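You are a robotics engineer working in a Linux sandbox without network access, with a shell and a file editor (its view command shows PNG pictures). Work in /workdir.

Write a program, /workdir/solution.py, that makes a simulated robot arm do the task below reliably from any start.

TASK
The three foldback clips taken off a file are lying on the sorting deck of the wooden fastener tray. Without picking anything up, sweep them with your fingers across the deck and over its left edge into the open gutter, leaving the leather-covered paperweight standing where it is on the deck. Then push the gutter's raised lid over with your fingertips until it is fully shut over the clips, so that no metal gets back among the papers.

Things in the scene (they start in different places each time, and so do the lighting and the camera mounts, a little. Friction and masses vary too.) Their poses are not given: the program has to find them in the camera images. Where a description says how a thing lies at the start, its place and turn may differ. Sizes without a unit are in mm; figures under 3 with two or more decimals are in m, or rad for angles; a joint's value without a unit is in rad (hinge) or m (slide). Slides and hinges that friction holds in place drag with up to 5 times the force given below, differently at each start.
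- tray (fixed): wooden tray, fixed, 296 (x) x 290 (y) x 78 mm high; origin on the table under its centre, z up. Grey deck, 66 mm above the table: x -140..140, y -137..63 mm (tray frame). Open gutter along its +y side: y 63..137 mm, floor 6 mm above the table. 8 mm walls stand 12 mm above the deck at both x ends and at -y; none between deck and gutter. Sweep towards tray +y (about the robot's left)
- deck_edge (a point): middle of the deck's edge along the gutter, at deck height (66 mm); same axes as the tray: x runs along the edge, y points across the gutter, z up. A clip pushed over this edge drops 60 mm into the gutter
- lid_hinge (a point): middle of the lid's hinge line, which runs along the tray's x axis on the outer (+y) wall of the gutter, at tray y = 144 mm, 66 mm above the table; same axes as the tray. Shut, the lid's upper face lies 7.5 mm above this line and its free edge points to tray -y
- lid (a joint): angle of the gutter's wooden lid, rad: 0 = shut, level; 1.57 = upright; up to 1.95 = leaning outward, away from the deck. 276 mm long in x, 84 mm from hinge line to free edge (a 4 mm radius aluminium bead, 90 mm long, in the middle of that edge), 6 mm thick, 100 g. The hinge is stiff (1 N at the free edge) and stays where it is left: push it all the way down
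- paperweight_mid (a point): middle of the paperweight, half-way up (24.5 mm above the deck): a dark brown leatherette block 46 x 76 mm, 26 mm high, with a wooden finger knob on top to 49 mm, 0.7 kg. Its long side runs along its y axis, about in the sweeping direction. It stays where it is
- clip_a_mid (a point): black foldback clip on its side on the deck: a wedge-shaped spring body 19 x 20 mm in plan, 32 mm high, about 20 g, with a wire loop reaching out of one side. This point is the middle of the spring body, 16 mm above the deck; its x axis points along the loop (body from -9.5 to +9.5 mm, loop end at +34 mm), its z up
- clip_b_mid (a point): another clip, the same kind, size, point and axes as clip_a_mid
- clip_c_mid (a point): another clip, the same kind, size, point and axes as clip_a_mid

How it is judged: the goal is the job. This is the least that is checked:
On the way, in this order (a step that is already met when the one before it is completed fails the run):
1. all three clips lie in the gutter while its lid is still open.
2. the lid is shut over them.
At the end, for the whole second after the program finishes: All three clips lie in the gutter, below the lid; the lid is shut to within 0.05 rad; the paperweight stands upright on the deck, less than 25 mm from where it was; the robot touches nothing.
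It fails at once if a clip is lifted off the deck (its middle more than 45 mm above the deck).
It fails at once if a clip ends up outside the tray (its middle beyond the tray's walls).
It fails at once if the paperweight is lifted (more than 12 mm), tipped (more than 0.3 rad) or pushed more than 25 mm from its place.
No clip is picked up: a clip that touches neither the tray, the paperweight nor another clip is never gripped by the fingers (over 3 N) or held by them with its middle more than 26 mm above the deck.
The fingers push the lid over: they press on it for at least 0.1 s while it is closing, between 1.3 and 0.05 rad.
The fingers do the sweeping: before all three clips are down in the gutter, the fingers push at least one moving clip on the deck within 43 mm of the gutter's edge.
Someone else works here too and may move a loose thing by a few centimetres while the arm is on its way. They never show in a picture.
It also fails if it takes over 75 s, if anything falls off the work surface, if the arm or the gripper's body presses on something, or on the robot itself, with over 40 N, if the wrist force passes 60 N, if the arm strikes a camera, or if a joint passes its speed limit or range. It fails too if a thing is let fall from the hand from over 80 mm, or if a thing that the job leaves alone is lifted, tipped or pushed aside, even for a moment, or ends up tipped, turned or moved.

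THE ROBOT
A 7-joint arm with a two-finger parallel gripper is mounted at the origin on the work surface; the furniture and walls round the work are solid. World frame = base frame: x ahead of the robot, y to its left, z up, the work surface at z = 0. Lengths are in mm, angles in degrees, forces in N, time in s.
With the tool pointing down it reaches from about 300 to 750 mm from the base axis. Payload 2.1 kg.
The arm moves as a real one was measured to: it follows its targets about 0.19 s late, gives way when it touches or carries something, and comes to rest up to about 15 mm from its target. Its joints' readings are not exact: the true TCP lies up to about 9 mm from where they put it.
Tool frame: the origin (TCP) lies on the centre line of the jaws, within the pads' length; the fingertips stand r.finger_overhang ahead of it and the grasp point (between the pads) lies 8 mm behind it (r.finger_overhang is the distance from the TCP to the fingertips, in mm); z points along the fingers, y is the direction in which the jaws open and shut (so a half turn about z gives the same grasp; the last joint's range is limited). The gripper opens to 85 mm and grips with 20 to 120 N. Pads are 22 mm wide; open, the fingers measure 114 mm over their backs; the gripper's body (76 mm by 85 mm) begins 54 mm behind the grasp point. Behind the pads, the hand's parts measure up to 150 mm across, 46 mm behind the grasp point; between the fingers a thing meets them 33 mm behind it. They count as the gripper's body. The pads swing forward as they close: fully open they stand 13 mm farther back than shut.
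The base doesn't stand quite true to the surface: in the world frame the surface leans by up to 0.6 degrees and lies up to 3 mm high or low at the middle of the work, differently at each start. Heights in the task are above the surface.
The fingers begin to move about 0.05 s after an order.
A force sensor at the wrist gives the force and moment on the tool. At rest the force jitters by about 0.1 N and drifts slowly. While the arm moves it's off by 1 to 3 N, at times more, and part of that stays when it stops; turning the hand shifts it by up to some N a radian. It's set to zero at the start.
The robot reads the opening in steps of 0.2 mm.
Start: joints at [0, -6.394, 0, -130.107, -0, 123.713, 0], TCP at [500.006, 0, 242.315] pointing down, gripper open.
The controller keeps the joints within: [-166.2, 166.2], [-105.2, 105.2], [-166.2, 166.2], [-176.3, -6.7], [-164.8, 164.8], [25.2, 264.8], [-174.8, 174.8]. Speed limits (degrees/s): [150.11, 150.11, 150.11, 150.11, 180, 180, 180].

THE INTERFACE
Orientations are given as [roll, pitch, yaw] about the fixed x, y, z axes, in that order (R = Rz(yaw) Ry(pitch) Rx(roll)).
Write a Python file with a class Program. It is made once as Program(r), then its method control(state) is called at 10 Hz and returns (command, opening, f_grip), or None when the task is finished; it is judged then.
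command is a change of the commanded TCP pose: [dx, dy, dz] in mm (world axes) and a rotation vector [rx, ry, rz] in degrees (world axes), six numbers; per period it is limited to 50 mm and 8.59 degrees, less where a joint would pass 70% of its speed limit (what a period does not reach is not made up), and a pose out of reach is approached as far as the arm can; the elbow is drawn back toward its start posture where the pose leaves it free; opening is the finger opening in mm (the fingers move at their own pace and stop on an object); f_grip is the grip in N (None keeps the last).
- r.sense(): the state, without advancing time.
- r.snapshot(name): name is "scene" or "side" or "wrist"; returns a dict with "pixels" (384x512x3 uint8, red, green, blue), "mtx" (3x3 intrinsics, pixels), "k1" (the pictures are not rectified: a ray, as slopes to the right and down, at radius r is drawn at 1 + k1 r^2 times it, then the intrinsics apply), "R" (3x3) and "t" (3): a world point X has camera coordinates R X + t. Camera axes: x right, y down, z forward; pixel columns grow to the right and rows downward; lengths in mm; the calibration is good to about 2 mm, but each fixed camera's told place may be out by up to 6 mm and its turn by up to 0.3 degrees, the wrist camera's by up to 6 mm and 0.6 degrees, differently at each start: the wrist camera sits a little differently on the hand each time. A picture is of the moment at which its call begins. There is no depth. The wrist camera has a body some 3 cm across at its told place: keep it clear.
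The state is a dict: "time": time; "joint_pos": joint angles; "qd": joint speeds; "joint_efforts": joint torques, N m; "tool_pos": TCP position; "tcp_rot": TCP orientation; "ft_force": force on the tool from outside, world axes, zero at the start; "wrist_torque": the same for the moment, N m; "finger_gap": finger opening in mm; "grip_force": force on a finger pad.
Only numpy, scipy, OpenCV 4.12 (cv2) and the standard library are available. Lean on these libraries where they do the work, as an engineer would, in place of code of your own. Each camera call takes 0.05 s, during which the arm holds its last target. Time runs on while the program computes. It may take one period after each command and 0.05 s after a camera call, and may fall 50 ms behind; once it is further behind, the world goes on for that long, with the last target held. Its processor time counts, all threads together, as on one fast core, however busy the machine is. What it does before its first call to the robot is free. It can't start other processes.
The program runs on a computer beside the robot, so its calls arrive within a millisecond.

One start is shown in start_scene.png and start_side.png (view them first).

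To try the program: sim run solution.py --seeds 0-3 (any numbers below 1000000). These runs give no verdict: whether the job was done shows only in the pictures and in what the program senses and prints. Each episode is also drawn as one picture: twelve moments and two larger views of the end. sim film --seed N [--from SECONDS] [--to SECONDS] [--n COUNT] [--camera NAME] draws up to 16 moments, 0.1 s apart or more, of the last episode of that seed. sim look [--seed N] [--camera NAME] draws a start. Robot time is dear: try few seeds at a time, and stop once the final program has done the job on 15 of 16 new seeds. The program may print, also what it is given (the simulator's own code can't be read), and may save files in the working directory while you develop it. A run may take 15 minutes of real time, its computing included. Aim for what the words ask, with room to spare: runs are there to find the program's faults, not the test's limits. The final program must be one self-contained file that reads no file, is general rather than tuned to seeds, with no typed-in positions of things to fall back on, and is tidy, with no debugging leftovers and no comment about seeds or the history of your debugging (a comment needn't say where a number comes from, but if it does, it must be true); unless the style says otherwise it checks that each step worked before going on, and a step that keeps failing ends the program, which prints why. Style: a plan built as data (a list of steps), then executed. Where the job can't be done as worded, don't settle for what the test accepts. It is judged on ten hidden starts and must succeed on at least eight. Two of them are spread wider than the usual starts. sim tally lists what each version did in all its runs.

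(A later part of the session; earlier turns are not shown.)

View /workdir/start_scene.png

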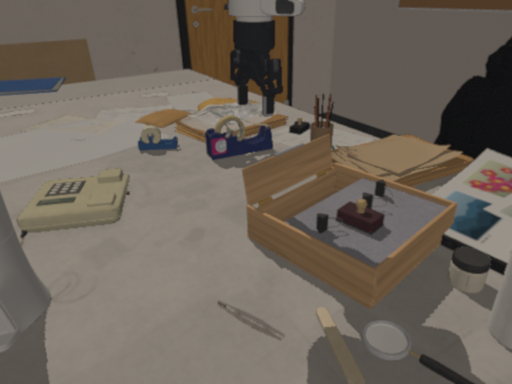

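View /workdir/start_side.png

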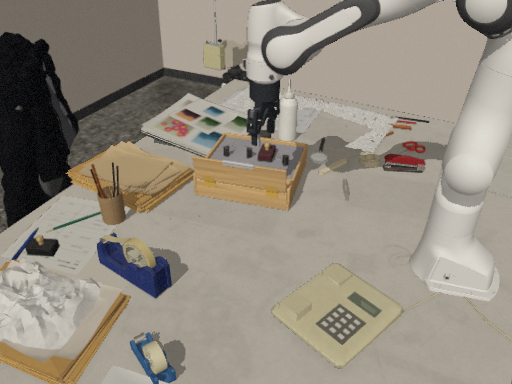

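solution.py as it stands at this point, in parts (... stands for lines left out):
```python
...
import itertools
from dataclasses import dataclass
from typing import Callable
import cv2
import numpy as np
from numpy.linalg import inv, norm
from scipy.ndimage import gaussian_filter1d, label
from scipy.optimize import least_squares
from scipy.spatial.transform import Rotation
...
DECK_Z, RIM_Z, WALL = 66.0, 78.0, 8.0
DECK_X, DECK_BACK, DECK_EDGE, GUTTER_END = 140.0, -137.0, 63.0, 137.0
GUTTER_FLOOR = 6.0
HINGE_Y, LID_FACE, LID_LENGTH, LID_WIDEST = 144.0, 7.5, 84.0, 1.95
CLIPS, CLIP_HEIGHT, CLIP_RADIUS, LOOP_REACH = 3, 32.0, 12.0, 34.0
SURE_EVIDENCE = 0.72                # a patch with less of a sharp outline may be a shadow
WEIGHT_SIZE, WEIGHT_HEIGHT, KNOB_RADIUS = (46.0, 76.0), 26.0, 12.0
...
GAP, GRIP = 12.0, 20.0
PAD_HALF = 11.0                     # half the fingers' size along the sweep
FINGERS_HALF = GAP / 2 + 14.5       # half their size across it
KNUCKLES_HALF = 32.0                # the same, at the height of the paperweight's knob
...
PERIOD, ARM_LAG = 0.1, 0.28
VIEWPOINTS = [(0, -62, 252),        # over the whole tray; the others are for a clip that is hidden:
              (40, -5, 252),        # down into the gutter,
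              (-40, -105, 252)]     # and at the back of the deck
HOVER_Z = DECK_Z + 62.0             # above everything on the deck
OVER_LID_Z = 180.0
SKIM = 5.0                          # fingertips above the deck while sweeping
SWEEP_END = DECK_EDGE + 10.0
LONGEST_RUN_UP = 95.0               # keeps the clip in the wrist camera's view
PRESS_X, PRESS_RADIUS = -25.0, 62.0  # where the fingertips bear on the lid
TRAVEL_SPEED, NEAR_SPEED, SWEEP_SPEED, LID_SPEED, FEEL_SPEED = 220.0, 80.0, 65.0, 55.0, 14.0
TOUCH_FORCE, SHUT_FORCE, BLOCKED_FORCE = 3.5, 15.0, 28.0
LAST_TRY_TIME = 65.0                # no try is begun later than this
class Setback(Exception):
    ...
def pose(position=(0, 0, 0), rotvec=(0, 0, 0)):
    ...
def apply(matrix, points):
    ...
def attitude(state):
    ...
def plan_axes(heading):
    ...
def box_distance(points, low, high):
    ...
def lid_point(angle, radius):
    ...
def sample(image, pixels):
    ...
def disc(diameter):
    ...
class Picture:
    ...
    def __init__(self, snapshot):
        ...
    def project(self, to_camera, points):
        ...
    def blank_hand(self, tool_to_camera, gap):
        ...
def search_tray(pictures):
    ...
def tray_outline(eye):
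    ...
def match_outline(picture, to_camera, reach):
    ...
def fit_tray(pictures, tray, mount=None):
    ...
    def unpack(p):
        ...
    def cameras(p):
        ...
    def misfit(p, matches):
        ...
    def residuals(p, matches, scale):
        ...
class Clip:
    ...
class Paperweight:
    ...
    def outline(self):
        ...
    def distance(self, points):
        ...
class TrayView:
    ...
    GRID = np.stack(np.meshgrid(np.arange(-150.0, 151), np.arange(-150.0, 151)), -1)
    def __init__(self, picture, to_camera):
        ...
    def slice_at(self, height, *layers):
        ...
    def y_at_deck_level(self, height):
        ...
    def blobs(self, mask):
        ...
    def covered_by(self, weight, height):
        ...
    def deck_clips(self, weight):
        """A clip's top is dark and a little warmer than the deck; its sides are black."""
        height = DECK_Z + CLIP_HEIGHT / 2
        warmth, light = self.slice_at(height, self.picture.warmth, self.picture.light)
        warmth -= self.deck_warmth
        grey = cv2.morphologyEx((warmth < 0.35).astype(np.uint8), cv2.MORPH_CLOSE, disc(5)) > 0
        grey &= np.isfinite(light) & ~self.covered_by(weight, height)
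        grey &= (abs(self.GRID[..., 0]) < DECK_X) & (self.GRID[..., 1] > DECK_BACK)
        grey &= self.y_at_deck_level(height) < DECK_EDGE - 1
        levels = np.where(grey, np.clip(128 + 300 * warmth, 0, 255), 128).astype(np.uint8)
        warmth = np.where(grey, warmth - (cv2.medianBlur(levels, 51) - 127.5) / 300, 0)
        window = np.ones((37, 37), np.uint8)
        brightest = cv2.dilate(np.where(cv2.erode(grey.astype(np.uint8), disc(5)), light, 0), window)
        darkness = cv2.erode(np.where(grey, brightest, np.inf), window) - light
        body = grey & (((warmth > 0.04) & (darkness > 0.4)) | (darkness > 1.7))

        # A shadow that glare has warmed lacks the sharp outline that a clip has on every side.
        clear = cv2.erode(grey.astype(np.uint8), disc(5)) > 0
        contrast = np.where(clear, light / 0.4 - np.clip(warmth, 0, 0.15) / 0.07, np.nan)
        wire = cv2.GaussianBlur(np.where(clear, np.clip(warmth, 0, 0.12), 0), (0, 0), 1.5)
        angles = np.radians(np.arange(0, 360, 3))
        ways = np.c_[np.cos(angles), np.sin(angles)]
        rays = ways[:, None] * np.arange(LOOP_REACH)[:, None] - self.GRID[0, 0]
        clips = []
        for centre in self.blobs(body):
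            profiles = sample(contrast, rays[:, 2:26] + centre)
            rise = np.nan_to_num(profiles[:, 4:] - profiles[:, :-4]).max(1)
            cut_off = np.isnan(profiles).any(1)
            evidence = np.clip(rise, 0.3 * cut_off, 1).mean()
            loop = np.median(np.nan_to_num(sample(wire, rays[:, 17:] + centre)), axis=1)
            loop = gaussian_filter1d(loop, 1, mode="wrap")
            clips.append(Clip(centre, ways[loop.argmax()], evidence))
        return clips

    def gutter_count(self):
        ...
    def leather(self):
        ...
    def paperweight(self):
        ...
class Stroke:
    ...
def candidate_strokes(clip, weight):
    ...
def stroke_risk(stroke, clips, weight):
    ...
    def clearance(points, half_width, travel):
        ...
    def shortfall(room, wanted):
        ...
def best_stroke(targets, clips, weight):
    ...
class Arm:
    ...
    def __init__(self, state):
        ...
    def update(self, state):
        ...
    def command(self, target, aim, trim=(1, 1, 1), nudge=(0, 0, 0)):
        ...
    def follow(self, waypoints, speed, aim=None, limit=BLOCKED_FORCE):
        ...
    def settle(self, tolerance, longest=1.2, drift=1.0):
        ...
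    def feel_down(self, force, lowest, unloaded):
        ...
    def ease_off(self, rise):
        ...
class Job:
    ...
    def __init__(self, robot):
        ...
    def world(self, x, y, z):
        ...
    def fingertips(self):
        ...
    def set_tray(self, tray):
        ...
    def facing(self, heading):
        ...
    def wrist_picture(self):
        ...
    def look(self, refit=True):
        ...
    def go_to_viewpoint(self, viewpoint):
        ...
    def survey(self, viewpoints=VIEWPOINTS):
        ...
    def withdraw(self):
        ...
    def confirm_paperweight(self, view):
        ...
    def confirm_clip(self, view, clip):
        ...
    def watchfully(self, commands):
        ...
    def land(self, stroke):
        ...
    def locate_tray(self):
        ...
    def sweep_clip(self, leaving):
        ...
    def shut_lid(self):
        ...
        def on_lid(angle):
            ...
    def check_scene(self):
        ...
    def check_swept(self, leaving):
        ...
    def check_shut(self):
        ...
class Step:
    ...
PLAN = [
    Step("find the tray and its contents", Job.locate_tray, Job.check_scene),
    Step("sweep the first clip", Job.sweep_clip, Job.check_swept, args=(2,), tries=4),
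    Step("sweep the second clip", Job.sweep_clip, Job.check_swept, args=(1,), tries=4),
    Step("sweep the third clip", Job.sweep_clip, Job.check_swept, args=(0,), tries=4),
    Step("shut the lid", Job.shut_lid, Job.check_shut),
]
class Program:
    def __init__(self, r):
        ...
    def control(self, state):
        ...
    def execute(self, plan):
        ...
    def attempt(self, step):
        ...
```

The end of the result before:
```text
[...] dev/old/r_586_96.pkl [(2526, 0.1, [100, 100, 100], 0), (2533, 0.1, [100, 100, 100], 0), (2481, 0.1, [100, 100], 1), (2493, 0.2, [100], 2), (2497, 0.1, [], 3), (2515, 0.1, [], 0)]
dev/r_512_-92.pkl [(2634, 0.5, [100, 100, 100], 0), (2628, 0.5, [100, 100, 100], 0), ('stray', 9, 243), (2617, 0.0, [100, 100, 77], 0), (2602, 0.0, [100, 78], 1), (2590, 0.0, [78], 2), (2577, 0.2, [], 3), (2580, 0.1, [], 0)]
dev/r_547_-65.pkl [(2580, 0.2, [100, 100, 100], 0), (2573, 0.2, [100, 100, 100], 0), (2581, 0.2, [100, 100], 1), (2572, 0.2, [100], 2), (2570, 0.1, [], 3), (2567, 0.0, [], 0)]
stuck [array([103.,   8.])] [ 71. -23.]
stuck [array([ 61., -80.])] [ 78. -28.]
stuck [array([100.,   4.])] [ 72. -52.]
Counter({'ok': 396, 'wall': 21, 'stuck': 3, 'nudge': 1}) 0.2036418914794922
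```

```bash
cd /workdir; python3 -m pyflakes solution.py 2>&1 | head; awk 'length>100' solution.py; sed -n '20,50p;/^# -* sweep planning/,$p' solution.py
```

```text
        brightest = cv2.dilate(np.where(cv2.erode(grey.astype(np.uint8), disc(5)), light, 0), window)
            if norm(self.position - self.target) < tolerance and norm(self.position - before) < drift:
        """Look over the tray, from one viewpoint after another until every clip is accounted for."""
        """The lid has been pressed harder than its hinge can resist; see that it was at the bottom."""
DECK_Z, RIM_Z, WALL = 66.0, 78.0, 8.0
DECK_X, DECK_BACK, DECK_EDGE, GUTTER_END = 140.0, -137.0, 63.0, 137.0
GUTTER_FLOOR = 6.0
HINGE_Y, LID_FACE, LID_LENGTH, LID_WIDEST = 144.0, 7.5, 84.0, 1.95
CLIPS, CLIP_HEIGHT, CLIP_RADIUS, LOOP_REACH = 3, 32.0, 12.0, 34.0
SURE_EVIDENCE = 0.72                # a patch with less of a sharp outline may be a shadow
WEIGHT_SIZE, WEIGHT_HEIGHT, KNOB_RADIUS = (46.0, 76.0), 26.0, 12.0

# The hand. The fingers stand a little apart, so that a pushed clip nests between them.
GAP, GRIP = 12.0, 20.0
PAD_HALF = 11.0                     # half the fingers' size along the sweep
FINGERS_HALF = GAP / 2 + 14.5       # half their size across it
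KNUCKLES_HALF = 32.0                # the same, at the height of the paperweight's knob

# Motion. Heights are those of the fingertips.
PERIOD, ARM_LAG = 0.1, 0.28
VIEWPOINTS = [(0, -62, 252),        # over the whole tray; the others are for a clip that is hidden:
              (40, -5, 252),        # down into the gutter,
              (-40, -105, 252)]     # and at the back of the deck
HOVER_Z = DECK_Z + 62.0             # above everything on the deck
OVER_LID_Z = 180.0
SKIM = 5.0                          # fingertips above the deck while sweeping
SWEEP_END = DECK_EDGE + 10.0
LONGEST_RUN_UP = 95.0               # keeps the clip in the wrist camera's view
PRESS_X, PRESS_RADIUS = -25.0, 62.0  # where the fingertips bear on the lid
TRAVEL_SPEED, NEAR_SPEED, SWEEP_SPEED, LID_SPEED, FEEL_SPEED = 220.0, 80.0, 65.0, 55.0, 14.0
TOUCH_FORCE, SHUT_FORCE, BLOCKED_FORCE = 3.5, 15.0, 28.0
LAST_TRY_TIME = 65.0                # no try is begun later than this


class Setback(Exception):
# ---------------------------------------------------------------------------- sweep planning

@dataclass
class Stroke:
    """A straight push; start and end are plan positions of the fingertips."""
    clip: Clip
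    heading: float
    start: np.ndarray
    end: np.ndarray
    from_wall: bool     # the fingers come down on the back wall rather than on the deck
    cost: float = 0.0


def candidate_strokes(clip, weight):
    """Strokes through a clip, at different headings, side offsets and run-ups."""
    for heading, offset in itertools.product(np.radians(np.arange(-60, 61, 4)),
                                             (0, -3, 3, -6, 6, -10, 10, -14, 14)):
        across, along = plan_axes(heading)
        aim = clip.centre + offset * across
        cost = 6 * abs(heading) + 0.25 * abs(offset) + 0.03 * offset ** 2
        ends = []
        if abs(heading) < np.radians(42):
            ends.append((aim + along * (SWEEP_END - aim[1]) / along[1], cost))
        if along[0] * np.sign(clip.centre[0] - weight.centre[0]) > 0.6:
            # As a last resort, a short push that only brings the clip away from the paperweight.
            ends.append((aim + 12 * along, cost + 40))
        for end, cost in ends:
            for run_up in (32, 42, 54, 70):
                yield Stroke(clip, heading, aim - run_up * along, end, False, cost)
            run_up = (aim[1] - (DECK_BACK - WALL)) / along[1]
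            if run_up < LONGEST_RUN_UP:
                yield Stroke(clip, heading, aim - run_up * along, end, True, cost + 8)


def stroke_risk(stroke, clips, weight):
    """Cost of a stroke's tight spots; infinite if the hand would hit something."""
    axes = plan_axes(stroke.heading)
    length = norm(stroke.end - stroke.start)

    def clearance(points, half_width, travel):
        local = (points - stroke.start) @ axes.T
        return box_distance(local, (-half_width, -PAD_HALF), (half_width, travel + PAD_HALF)).min()

    def shortfall(room, wanted):
        return max(wanted - room, 0) ** 2

    corners = np.array(list(itertools.product((-1, 1), repeat=2))) * (FINGERS_HALF, PAD_HALF) @ axes
    to_walls = DECK_X - abs(np.r_[corners + stroke.start, corners + stroke.end][:, 0]).max()
    if not stroke.from_wall:
        to_walls = min(to_walls, (corners + stroke.start)[:, 1].min() - DECK_BACK)
    if to_walls < 3:
        return np.inf
    to_weight = min(clearance(weight.outline(), FINGERS_HALF, length),
                    clearance(weight.centre, KNUCKLES_HALF, length) - KNOB_RADIUS)
    if to_weight < 2:
        return np.inf
    risk = 0.15 * shortfall(to_walls, 9) + 0.12 * shortfall(to_weight, 13)

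    # The paperweight slides easily, so the clip must not be driven into it either.
    lane = stroke.clip.centre + np.outer(np.linspace(0, length + PAD_HALF, 30), axes[1])
    to_weight = weight.distance(lane)
    if to_weight.min() < min(to_weight[0] - 1, CLIP_RADIUS):
        return np.inf
    risk += 0.03 * shortfall(weight.distance(lane + LOOP_REACH * stroke.clip.loop).min(), 3)

    for clip in clips:
        wire = clip.centre + np.outer((16, 25, LOOP_REACH), clip.loop)
        to_body = clearance(clip.centre, FINGERS_HALF, 0) - CLIP_RADIUS
        if to_body < 2:
            return np.inf
        risk += 0.15 * shortfall(min(to_body, clearance(wire, FINGERS_HALF, 0)), 9)
        if clip is stroke.clip:
            # A loop that meets a finger end-on swings its clip out of the way.
            across, along = axes @ (wire[-1] - stroke.start)
            if clip.loop @ axes[1] < -0.5 and GAP / 2 - 3 < abs(across) < FINGERS_HALF:
                risk += 4
            risk += 0.02 * shortfall(to_body, 25)
        else:
            risk += 0.03 * shortfall(clearance(clip.centre, FINGERS_HALF, length) - CLIP_RADIUS, 8)
    return risk


def best_stroke(targets, clips, weight):
    strokes = [stroke for clip in targets for stroke in candidate_strokes(clip, weight)]
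    best, least = None, np.inf
    for stroke in sorted(strokes, key=lambda stroke: stroke.cost):
        if stroke.cost >= least:
            break
        cost = stroke.cost + stroke_risk(stroke, clips, weight)
        if cost < least:
            best, least = stroke, cost
    if best is None:
        raise Setback("there is no room for the fingers to reach a clip")
    return best


# --------------------------------------------------------------------------------------- arm

class Arm:
    """Follows world-frame targets, trimming out the arm's sag and friction as it goes."""

    def __init__(self, state):
        self.update(state)
        self.target, self.aim = self.position, self.attitude
        self.trail = [(self.time - PERIOD, self.target, self.aim)]
        self.opening = GAP

    def update(self, state):
        self.time, self.force = state["time"], np.array(state["ft_force"])
        self.position, self.attitude = np.array(state["tool_pos"]), attitude(state)

    def command(self, target, aim, trim=(1, 1, 1), nudge=(0, 0, 0)):
        """One period's command. trim switches the feedback on or off for each world axis."""
        times, targets, aims = zip(*self.trail)
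        due = self.time - ARM_LAG
        expected = np.array([np.interp(due, times, axis) for axis in np.transpose(targets)])
        shift = 0.25 * np.clip(expected - self.position, -5, 5) * trim
        turn = (aim * self.aim.inv()).as_rotvec(degrees=True)
        if (aim * aims[0].inv()).magnitude() < 0.02:
            turn += 0.15 * np.clip((aim * self.attitude.inv()).as_rotvec(degrees=True), -1, 1)
        step = np.r_[target - self.target + shift + nudge, turn]
        self.target, self.aim = target, aim
        self.trail = self.trail[-4:] + [(self.time, target, aim)]
        return step, self.opening, GRIP

    def follow(self, waypoints, speed, aim=None, limit=BLOCKED_FORCE):
        """Run along a polyline with a soft start and stop, turning to aim on the way."""
        path = np.vstack([self.target, waypoints])
        run = np.r_[0, np.cumsum(norm(np.diff(path, axis=0), axis=1))]
        first = self.aim
        turn = np.zeros(3) if aim is None else (aim * first.inv()).as_rotvec()
        cruise = max(int(np.ceil(max(run[-1] / speed, norm(turn) / 1.2) / PERIOD)), 1)
        pace = np.convolve(np.ones(cruise), np.ones(4 if speed > NEAR_SPEED else 3))
        for share in np.cumsum(pace) / pace.sum():
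            if norm(self.force) > limit:
                raise Setback(f"the hand met {norm(self.force):.0f} N")
            target = np.array([np.interp(share * run[-1], run, axis) for axis in path.T])
            yield self.command(target, Rotation.from_rotvec(share * turn) * first)

    def settle(self, tolerance, longest=1.2, drift=1.0):
        """Hold the target until the hand is near it and moves less than drift in a period."""
        for _ in range(round(longest / PERIOD)):
            before = self.position
            yield self.command(self.target, self.aim)
            if norm(self.position - self.target) < tolerance and norm(self.position - before) < drift:
                return

    def feel_down(self, force, lowest, unloaded):
        """Creep down until the upward force exceeds unloaded by force; return the height there."""
        while (load := self.force[2] - unloaded) < force:
            if self.position[2] < lowest or self.target[2] < lowest - 40:
                raise Setback("the fingers felt nothing where a surface should be")
            trim = (1, 1, 0) if load < TOUCH_FORCE else (0, 0, 0)
            yield self.command(self.target - (0, 0, FEEL_SPEED * PERIOD), self.aim, trim)
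        return self.position[2]

    def ease_off(self, rise):
        """Rise from a surface. Joint friction makes the hand lag and stray outward when it turns
        from sinking to rising, so the first command leads upward and inward."""
        target = np.r_[self.target[:2], self.position[2] + rise]
        lead = np.r_[-5 * target[:2] / norm(target[:2]), 7]
        yield self.command(target, self.aim, trim=(1, 1, 0), nudge=lead)
        for _ in range(3):
            yield self.command(target, self.aim, trim=(1, 1, 0))


# --------------------------------------------------------------------------------------- job

class Job:
    """What is known about the scene, and the actions and checks that the plan is made of."""

    def __init__(self, robot):
        self.robot = robot
        state = robot.sense()
        self.arm = Arm(state)
        told = Picture(robot.snapshot("wrist")).from_world
        self.tool_to_camera = told @ pose(state["tool_pos"], attitude(state).as_rotvec())
        self.tray = self.mount = None
        self.deck_level = None      # world height of the TCP when the fingertips are on the deck
        self.deck_felt = False
        self.clips, self.in_gutter, self.weight = [], 0, None
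        self.lid_gap = None

    # Helpers.

    def world(self, x, y, z):
        """The TCP position that puts the fingertips at a point of the tray's frame."""
        return np.r_[apply(self.tray, (x, y, DECK_Z))[:2], self.deck_level + z - DECK_Z]

    def fingertips(self):
        x, y, _ = apply(inv(self.tray), np.r_[self.arm.position[:2], self.deck_level])
        return np.array([x, y, self.arm.position[2] - self.deck_level + DECK_Z])

    def set_tray(self, tray):
        self.tray = tray
        if not self.deck_felt:
            self.deck_level = apply(tray, (0, 0, DECK_Z))[2] + self.robot.finger_overhang

    def facing(self, heading):
        """Hand pointing down, jaws across the heading, wrist camera ahead."""
        yaw = np.arctan2(self.tray[1, 0], self.tray[0, 0]) + heading - np.pi / 2
        return Rotation.from_euler("xyz", (np.pi, 0, yaw))

    def wrist_picture(self):
        gap = self.robot.sense()["finger_gap"]
        picture = Picture(self.robot.snapshot("wrist"))
        mount = np.eye(4) if self.mount is None else self.mount
        picture.blank_hand(mount @ self.tool_to_camera, gap)
        return picture

    def look(self, refit=True):
        picture = self.wrist_picture()
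        if refit:
            self.set_tray(fit_tray([picture], self.tray, self.mount)[0])
        return TrayView(picture, self.mount @ picture.from_world @ self.tray)

    def go_to_viewpoint(self, viewpoint):
        here = self.fingertips()
        if norm(here - viewpoint) > 15:
            path = [(*here[:2], HOVER_Z), viewpoint] if here[2] < HOVER_Z else [viewpoint]
            yield from self.arm.follow([self.world(*point) for point in path], TRAVEL_SPEED,
                                       self.facing(0))
            self.arm.opening = GAP
            yield from self.arm.settle(12, drift=4)

    def survey(self, viewpoints=VIEWPOINTS):
        """Look over the tray, from one viewpoint after another until every clip is accounted for."""
        seen, counts = [], []
        for viewpoint in viewpoints:
            yield from self.go_to_viewpoint(viewpoint)
            view = self.look()
            if not counts:
                self.weight = view.paperweight()
            clips = view.deck_clips(self.weight)
            self.clips = [clip for clip in clips if clip.evidence > SURE_EVIDENCE]
            self.in_gutter = view.gutter_count()
            if len(self.clips) + self.in_gutter == CLIPS:
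                return
            seen += clips
            counts.append(self.in_gutter)

        # No single view adds up, so take the likeliest of everything seen.
        seen.sort(key=lambda clip: -clip.evidence)
        distinct = [clip for i, clip in enumerate(seen)
                    if all(norm(clip.centre - other.centre) > 15 for other in seen[:i])]
        self.in_gutter = min(max(counts), CLIPS)
        self.clips = distinct[:CLIPS - self.in_gutter]

    def withdraw(self):
        """Rise straight up until clear of the lid."""
        x, y, z = self.fingertips()
        if z < OVER_LID_Z:
            yield from self.arm.follow([self.world(x, y, OVER_LID_Z)], TRAVEL_SPEED, limit=np.inf)

    def confirm_paperweight(self, view):
        if (self.weight.distance(view.leather()) > 7).sum() > 60:
            raise Setback("the paperweight is no longer where it was seen")

    def confirm_clip(self, view, clip):
        """Find a clip again in a closer view; return it and all the clips in sight."""
        self.confirm_paperweight(view)
        clips = view.deck_clips(self.weight)
        again = min(clips, key=lambda other: norm(other.centre - clip.centre), default=None)
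        if again is None or norm(again.centre - clip.centre) > 10:
            raise Setback("the clip is no longer where it was seen")
        return again, clips

    def watchfully(self, commands):
        """Pass commands on, keeping an eye on the paperweight until the fingers are past it."""
        for period, command in enumerate(commands):
            yield command
            if period % 3 == 2 and self.fingertips()[1] < self.weight.outline()[:, 1].max():
                self.confirm_paperweight(self.look(refit=False))

    def land(self, stroke):
        """Feel for the surface at the stroke's start and lift just clear of it."""
        level = RIM_Z if stroke.from_wall else DECK_Z
        doubt = 7.0 if self.deck_felt else 12.0
        just_above = self.world(*stroke.start, level + doubt + 3)
        yield from self.watchfully(self.arm.follow([just_above], NEAR_SPEED))
        yield from self.arm.settle(3, longest=0.6)
        expected = self.world(*stroke.start, level)[2]
        felt = yield from self.arm.feel_down(TOUCH_FORCE, expected - doubt, self.arm.force[2])
        if felt > expected + doubt:
            raise Setback("the fingers came down on something")
        self.deck_level += felt - expected
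        self.deck_felt = True
        yield from self.arm.ease_off(SKIM)
        yield from self.arm.settle(3, longest=0.6)

    # Actions.

    def locate_tray(self):
        """Find the tray, then look from above with the hand turned, which calibrates the camera."""
        first = self.wrist_picture()
        self.set_tray(search_tray([first, Picture(self.robot.snapshot("scene"))]))
        yield from self.arm.follow([self.world(*VIEWPOINTS[0])], TRAVEL_SPEED, self.facing(0))
        yield from self.arm.settle(8)
        tray, mount, fitted = fit_tray([first, self.wrist_picture()], self.tray)
        if fitted < 140:
            raise Setback("the tray's outline does not fit the pictures")
        self.set_tray(tray)
        self.mount = mount

    def sweep_clip(self, leaving):
        """Sweep the handiest clip over the edge, unless few enough are left already."""
        if len(self.clips) <= leaving:
            return
        stroke = best_stroke(self.clips, self.clips, self.weight)
        yield from self.arm.follow([self.world(*stroke.start, HOVER_Z)], TRAVEL_SPEED,
                                   self.facing(stroke.heading))
        yield from self.arm.settle(5)
        clip, clips = self.confirm_clip(self.look(), stroke.clip)
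        stroke = best_stroke([clip], clips, self.weight)
        yield from self.arm.follow([self.world(*stroke.start, HOVER_Z)], NEAR_SPEED,
                                   self.facing(stroke.heading))
        yield from self.land(stroke)
        self.confirm_clip(self.look(refit=False), clip)

        path = [(*stroke.end, DECK_Z + SKIM)]
        if stroke.from_wall:
            along = plan_axes(stroke.heading)[1]
            off_wall = WALL + PAD_HALF + FINGERS_HALF * abs(along[0]) + 4
            step_down = stroke.start + along * off_wall / along[1]
            path = [(*step_down, RIM_Z + SKIM), (*(step_down + 8 * along), DECK_Z + SKIM)] + path
        yield from self.watchfully(self.arm.follow([self.world(*p) for p in path], SWEEP_SPEED))
        yield from self.arm.settle(6, longest=0.6, drift=3)

        # Spreading the fingers frees a loop that has slid in between them.
        self.arm.opening = GAP + 6
        yield from self.arm.settle(0, longest=0.3)

    def shut_lid(self):
        """Reach behind the lid, push it over along its arc and press it home."""
        def on_lid(angle):
            y, z = lid_point(angle, PRESS_RADIUS)
            return self.world(PRESS_X, y + PAD_HALF, z)

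        behind = lid_point(LID_WIDEST, LID_LENGTH)[0] + PAD_HALF + 16
        reach_z = lid_point(np.pi / 2, PRESS_RADIUS)[1] - 4
        yield from self.arm.follow([self.world(PRESS_X, behind, OVER_LID_Z)], TRAVEL_SPEED,
                                   self.facing(0))
        yield from self.arm.settle(8, drift=2)
        unloaded = self.arm.force[2]
        yield from self.arm.follow([self.world(PRESS_X, behind, reach_z)], NEAR_SPEED)
        yield from self.arm.follow([on_lid(a) for a in np.linspace(np.pi / 2, 0.15, 16)], LID_SPEED)
        shut = on_lid(0)[2]
        felt = yield from self.arm.feel_down(SHUT_FORCE, shut - 10, unloaded)
        self.lid_gap = felt - shut

    # Checks.

    def check_scene(self):
        yield from self.survey()
        if not self.clips:
            raise Setback("no clip is to be seen on the deck")

    def check_swept(self, leaving):
        yield from self.survey()
        if len(self.clips) > leaving:
            raise Setback(f"{len(self.clips)} clip(s) still on the deck")
        # One clip may lie hidden under another in the gutter.
        if len(self.clips) + self.in_gutter < CLIPS - 1:
            raise Setback(f"only {len(self.clips) + self.in_gutter} clip(s) in sight")

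    def check_shut(self):
        """The lid has been pressed harder than its hinge can resist; see that it was at the bottom."""
        yield from self.survey(VIEWPOINTS[:1])
        if self.lid_gap > 3:
            raise Setback(f"the lid was stopped {self.lid_gap:.0f} mm short of shut")
        if any(clip.evidence > SURE_EVIDENCE for clip in self.clips):
            raise Setback("a clip lies on the deck")


# -------------------------------------------------------------------------------------- plan

@dataclass(frozen=True)
class Step:
    name: str
    action: Callable
    check: Callable
    args: tuple = ()
    tries: int = 2


PLAN = [
    Step("find the tray and its contents", Job.locate_tray, Job.check_scene),
    Step("sweep the first clip", Job.sweep_clip, Job.check_swept, args=(2,), tries=4),
    Step("sweep the second clip", Job.sweep_clip, Job.check_swept, args=(1,), tries=4),
    Step("sweep the third clip", Job.sweep_clip, Job.check_swept, args=(0,), tries=4),
    Step("shut the lid", Job.shut_lid, Job.check_shut),
]


class Program:
    def __init__(self, r):
        self.job = Job(r)
        self.commands = self.execute(PLAN)

    def control(self, state):
        self.job.arm.update(state)
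        return next(self.commands, None)

    def execute(self, plan):
        for step in plan:
            reason = yield from self.attempt(step)
            if reason:
                print(f"Stopped: could not {step.name}: {reason}.")
                yield from self.job.withdraw()
                return
        print("Done: the clips are in the gutter and the lid is shut.")

    def attempt(self, step):
        """Try a step until its check passes; return None, or why it was given up."""
        job, reason, interrupted = self.job, None, False
        for _ in range(step.tries):
            if job.arm.time > LAST_TRY_TIME:
                return "time is running out"
            try:
                if interrupted and job.mount is not None:
                    yield from job.withdraw()
                    yield from job.survey()
                interrupted = True
                yield from step.action(job, *step.args)
                interrupted = False
                yield from step.check(job, *step.args)
                return None
            except Setback as setback:
                reason = str(setback)
                print(f"{job.arm.time:.1f} s, {step.name}: {reason}")
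        return reason
```

```bash
cd /workdir; python3 - <<'E'
s=open('solution.py').read()
def rep(a,b):
    global s
    assert s.count(a)==1,(s.count(a),a); s=s.replace(a,b)
rep("""        brightest = cv2.dilate(np.where(cv2.erode(grey.astype(np.uint8), disc(5)), light, 0), window)
""","""        clear = cv2.erode(grey.astype(np.uint8), disc(5)) > 0
        brightest = cv2.dilate(np.where(clear, light, 0), window)
""")
rep("""every side.
        clear = cv2.erode(grey.astype(np.uint8), disc(5)) > 0
""","every side.\n")
rep("""            if norm(self.position - self.target) < tolerance and norm(self.position - before) < drift:
""","""            moved = norm(self.position - before)
            if moved < drift and norm(self.position - self.target) < tolerance:
""")
rep("Look over the tray, from one viewpoint after another until every clip is accounted for.","Look from one viewpoint after another until every clip is accounted for.")
rep("The lid has been pressed harder than its hinge can resist; see that it was at the bottom.","Pressed harder than its hinge can resist, the lid should have come down level.")
rep("LAST_TRY_TIME = 65.0 ","LAST_TRY_TIME = 64.0 ")
open('solution.py','w').write(s)
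E
sim run solution.py --seeds 200-207
```

```text
seed 200: ran (45.02 s, 0.17 s of it while the program computed)
  peaks (forces smoothed over 0.04 s; joint_speed as a share of its limit): {'wrist_N': 19.79, 'joint_speed': 0.37}
  printed:
    Done: the clips are in the gutter and the lid is shut.
seed 201: ran (47.2 s, 0.05 s of it while the program computed)
  peaks (forces smoothed over 0.04 s; joint_speed as a share of its limit): {'wrist_N': 18.09, 'joint_speed': 0.3}
  printed:
    Done: the clips are in the gutter and the lid is shut.
seed 202: ran (47.65 s, 0.05 s of it while the program computed)
  peaks (forces smoothed over 0.04 s; joint_speed as a share of its limit): {'wrist_N': 18.12, 'joint_speed': 0.29}
  printed:
    Done: the clips are in the gutter and the lid is shut.
seed 203: ran (57.2 s, 0.05 s of it while the program computed)
  peaks (forces smoothed over 0.04 s; joint_speed as a share of its limit): {'wrist_N': 18.38, 'joint_speed': 0.33}
  printed:
    36.0 s, sweep the third clip: 1 clip(s) still on the deck
    Done: the clips are in the gutter and the lid is shut.
seed 204: ran (54.3 s, 0.1 s of it while the program computed)
  peaks (forces smoothed over 0.04 s; joint_speed as a share of its limit): {'wrist_N': 17.36, 'joint_speed': 0.41}
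  printed:
    33.9 s, sweep the third clip: 1 clip(s) still on the deck
    Done: the clips are in the gutter and the lid is shut.
seed 205: ran (46.2 s)
  peaks (forces smoothed over 0.04 s; joint_speed as a share of its limit): {'wrist_N': 18.98, 'joint_speed': 0.28}
  printed:
    Done: the clips are in the gutter and the lid is shut.
seed 206: ran (52.65 s, 0.05 s of it while the program computed)
  peaks (forces smoothed over 0.04 s; joint_speed as a share of its limit): {'wrist_N': 19.58, 'joint_speed': 0.36}
  printed:
    Done: the clips are in the gutter and the lid is shut.
seed 207: ran (46.55 s)
  peaks (forces smoothed over 0.04 s; joint_speed as a share of its limit): {'wrist_N': 19.13, 'joint_speed': 0.3}
  printed:
    Done: the clips are in the gutter and the lid is shut.
seed 200 drawn, picture: /workdir/pics/film_26_200.png
seed 201 drawn, picture: /workdir/pics/film_26_201.png
seed 202 drawn, picture: /workdir/pics/film_26_202.png
seed 203 drawn, picture: /workdir/pics/film_26_203.png
seed 204 drawn, picture: /workdir/pics/film_26_204.png
seed 205 drawn, picture: /workdir/pics/film_26_205.png
seed 206 drawn, picture: /workdir/pics/film_26_206.png
seed 207 drawn, picture: /workdir/pics/film_26_207.png
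8 run
```

```bash
cd /workdir; sim film --seed 203 --from 29 --to 36.5 --n 16 --camera wrist; sim film --seed 204 --from 27.5 --to 35 --n 16 --camera wrist; sim tally | tail -4
```

View /workdir/pics/film_26_206.png

```text
picture: /workdir/pics/part_1_203.png
picture: /workdir/pics/part_2_204.png
version 5, dev/logged.py: 4 runs, on seeds 1-4; peak wrist force 20 N, highest fall 28 mm, largest shift of a thing to be left alone 0 mm
version 6, dev/wall.py: 1 runs, on seeds 5; peak wrist force 19 N, highest fall 24 mm, largest shift of a thing to be left alone 0 mm
version 7, dev/shove.py: 1 runs, on seeds 6; peak wrist force 19 N, highest fall 46 mm, largest shift of a thing to be left alone 36 mm
version 8, solution.py as it stands: 8 runs, on seeds 200-207; peak wrist force 20 N, highest fall 29 mm, largest shift of a thing to be left alone 0 mm
```

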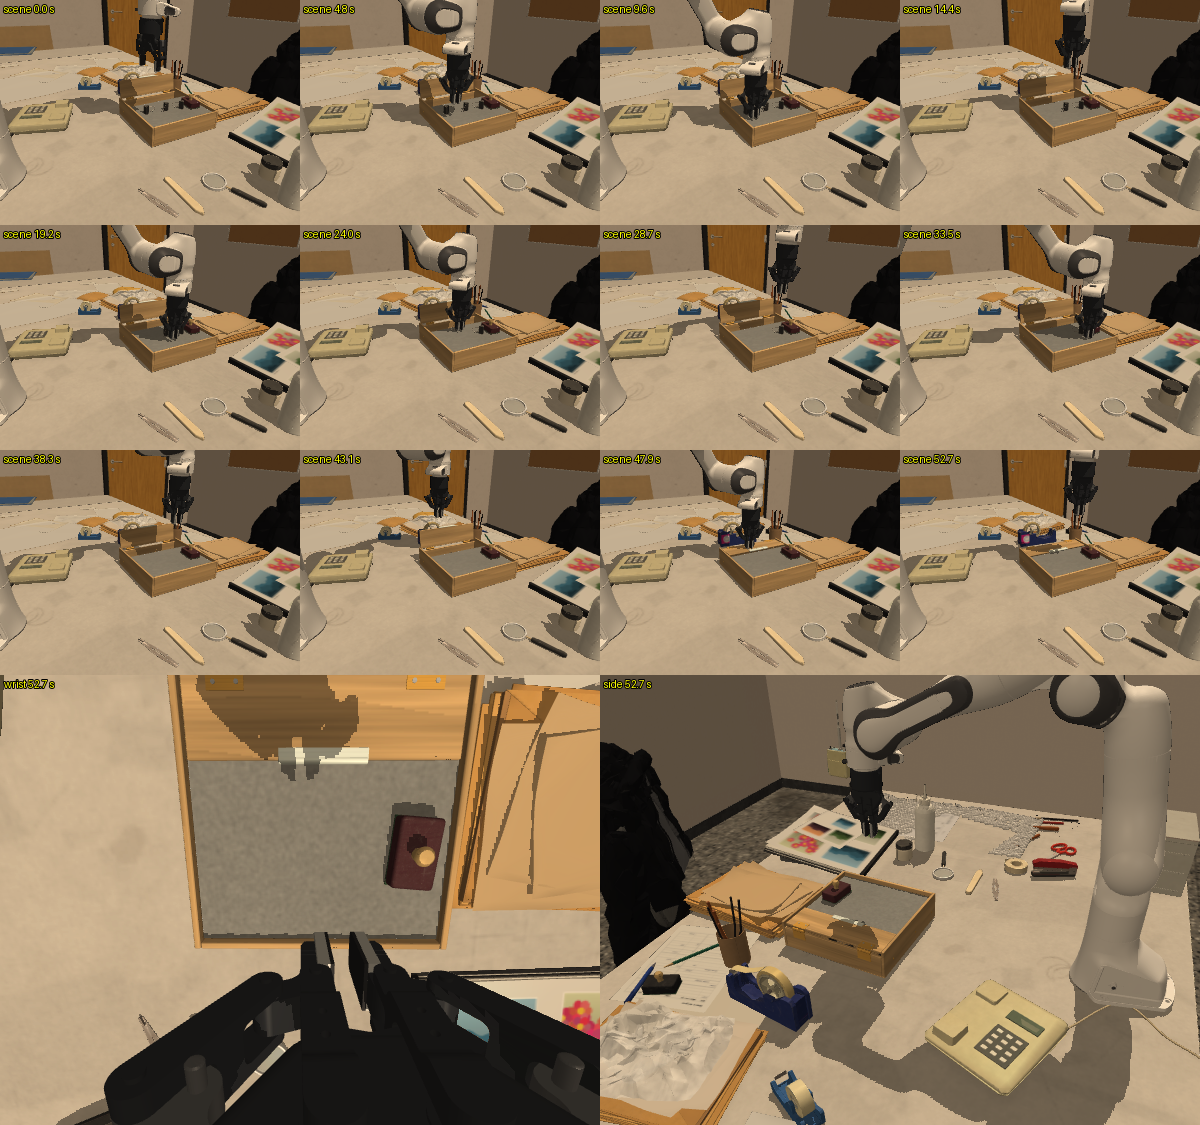

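View /workdir/pics/part_1_203.png

View /workdir/pics/part_2_204.png

```bash
cd /workdir; sim film --seed 206 --from 24 --to 42 --n 16 --camera wrist
```

View /workdir/pics/part_3_206.png

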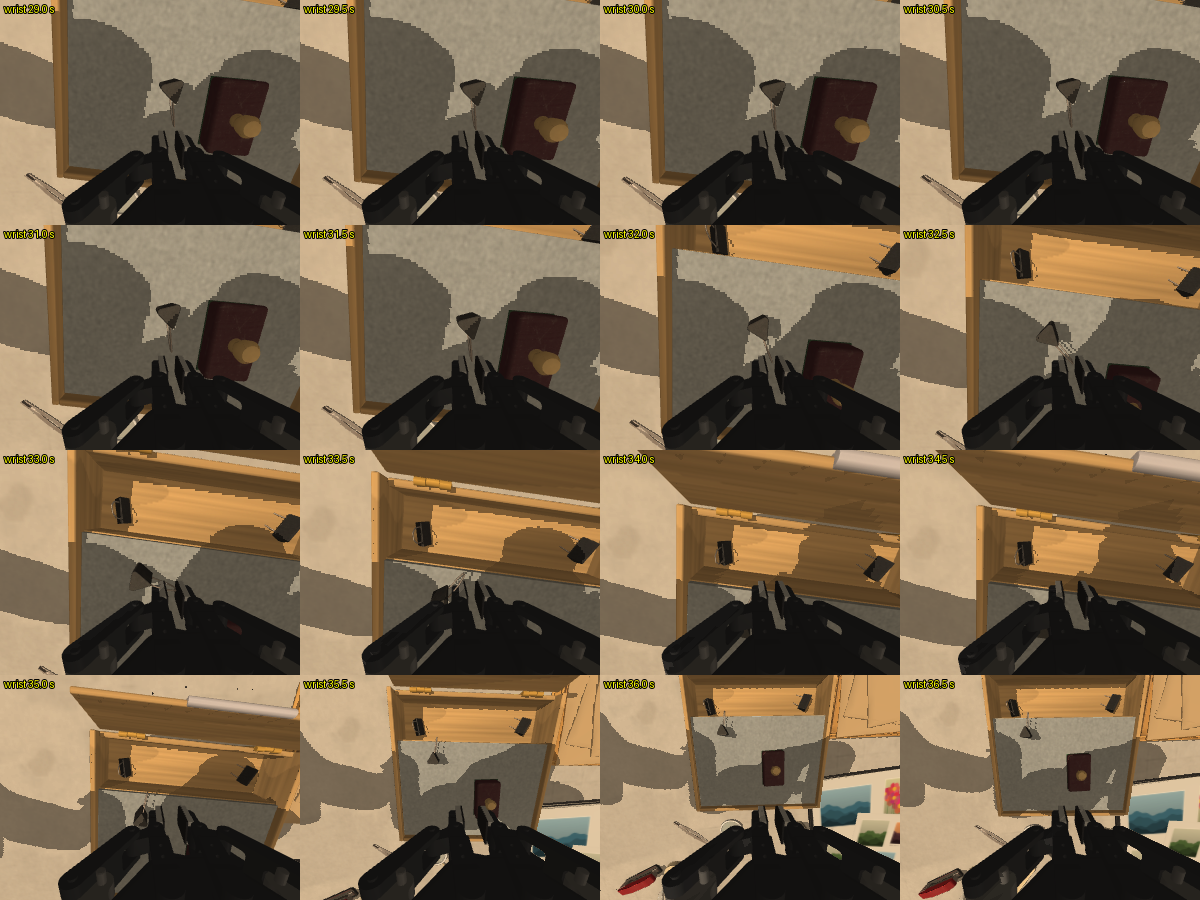

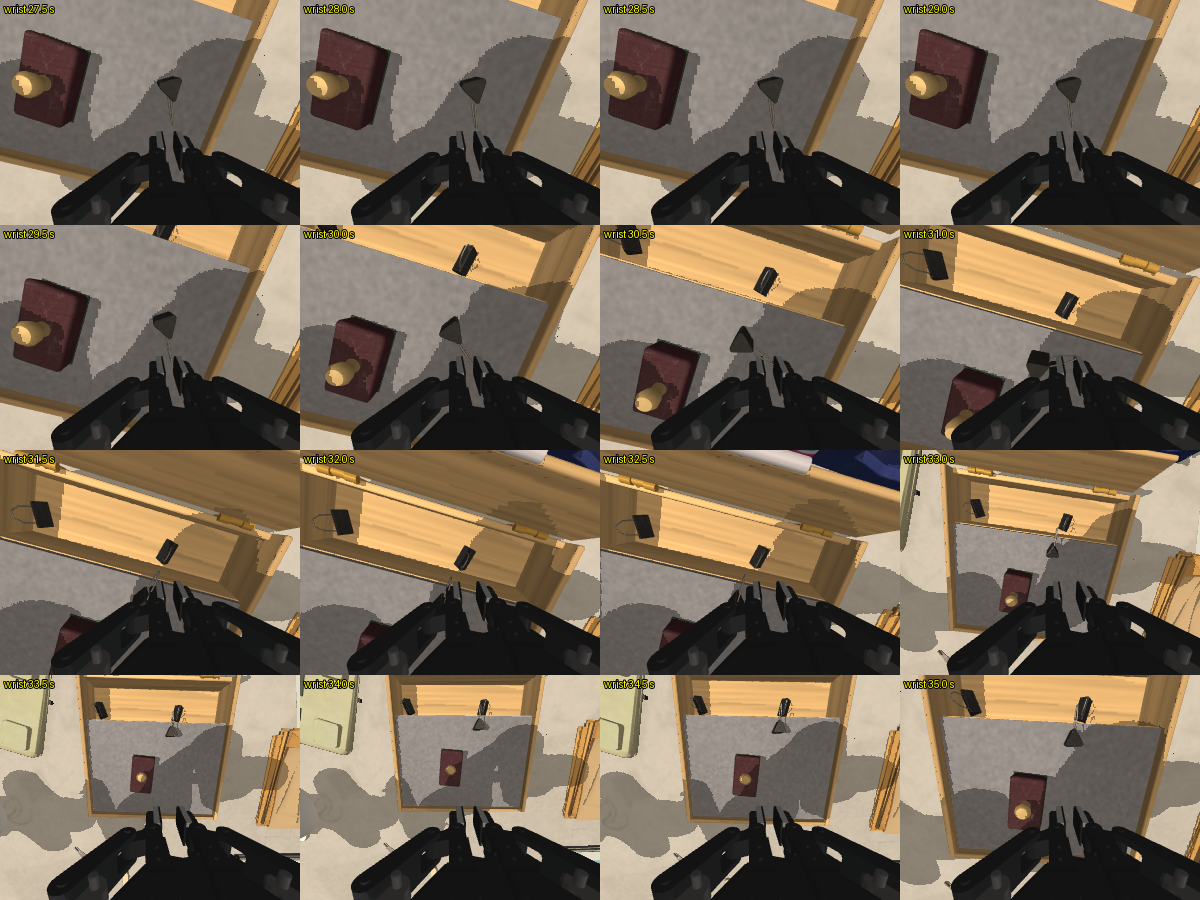

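```text
picture: /workdir/pics/part_3_206.png
```

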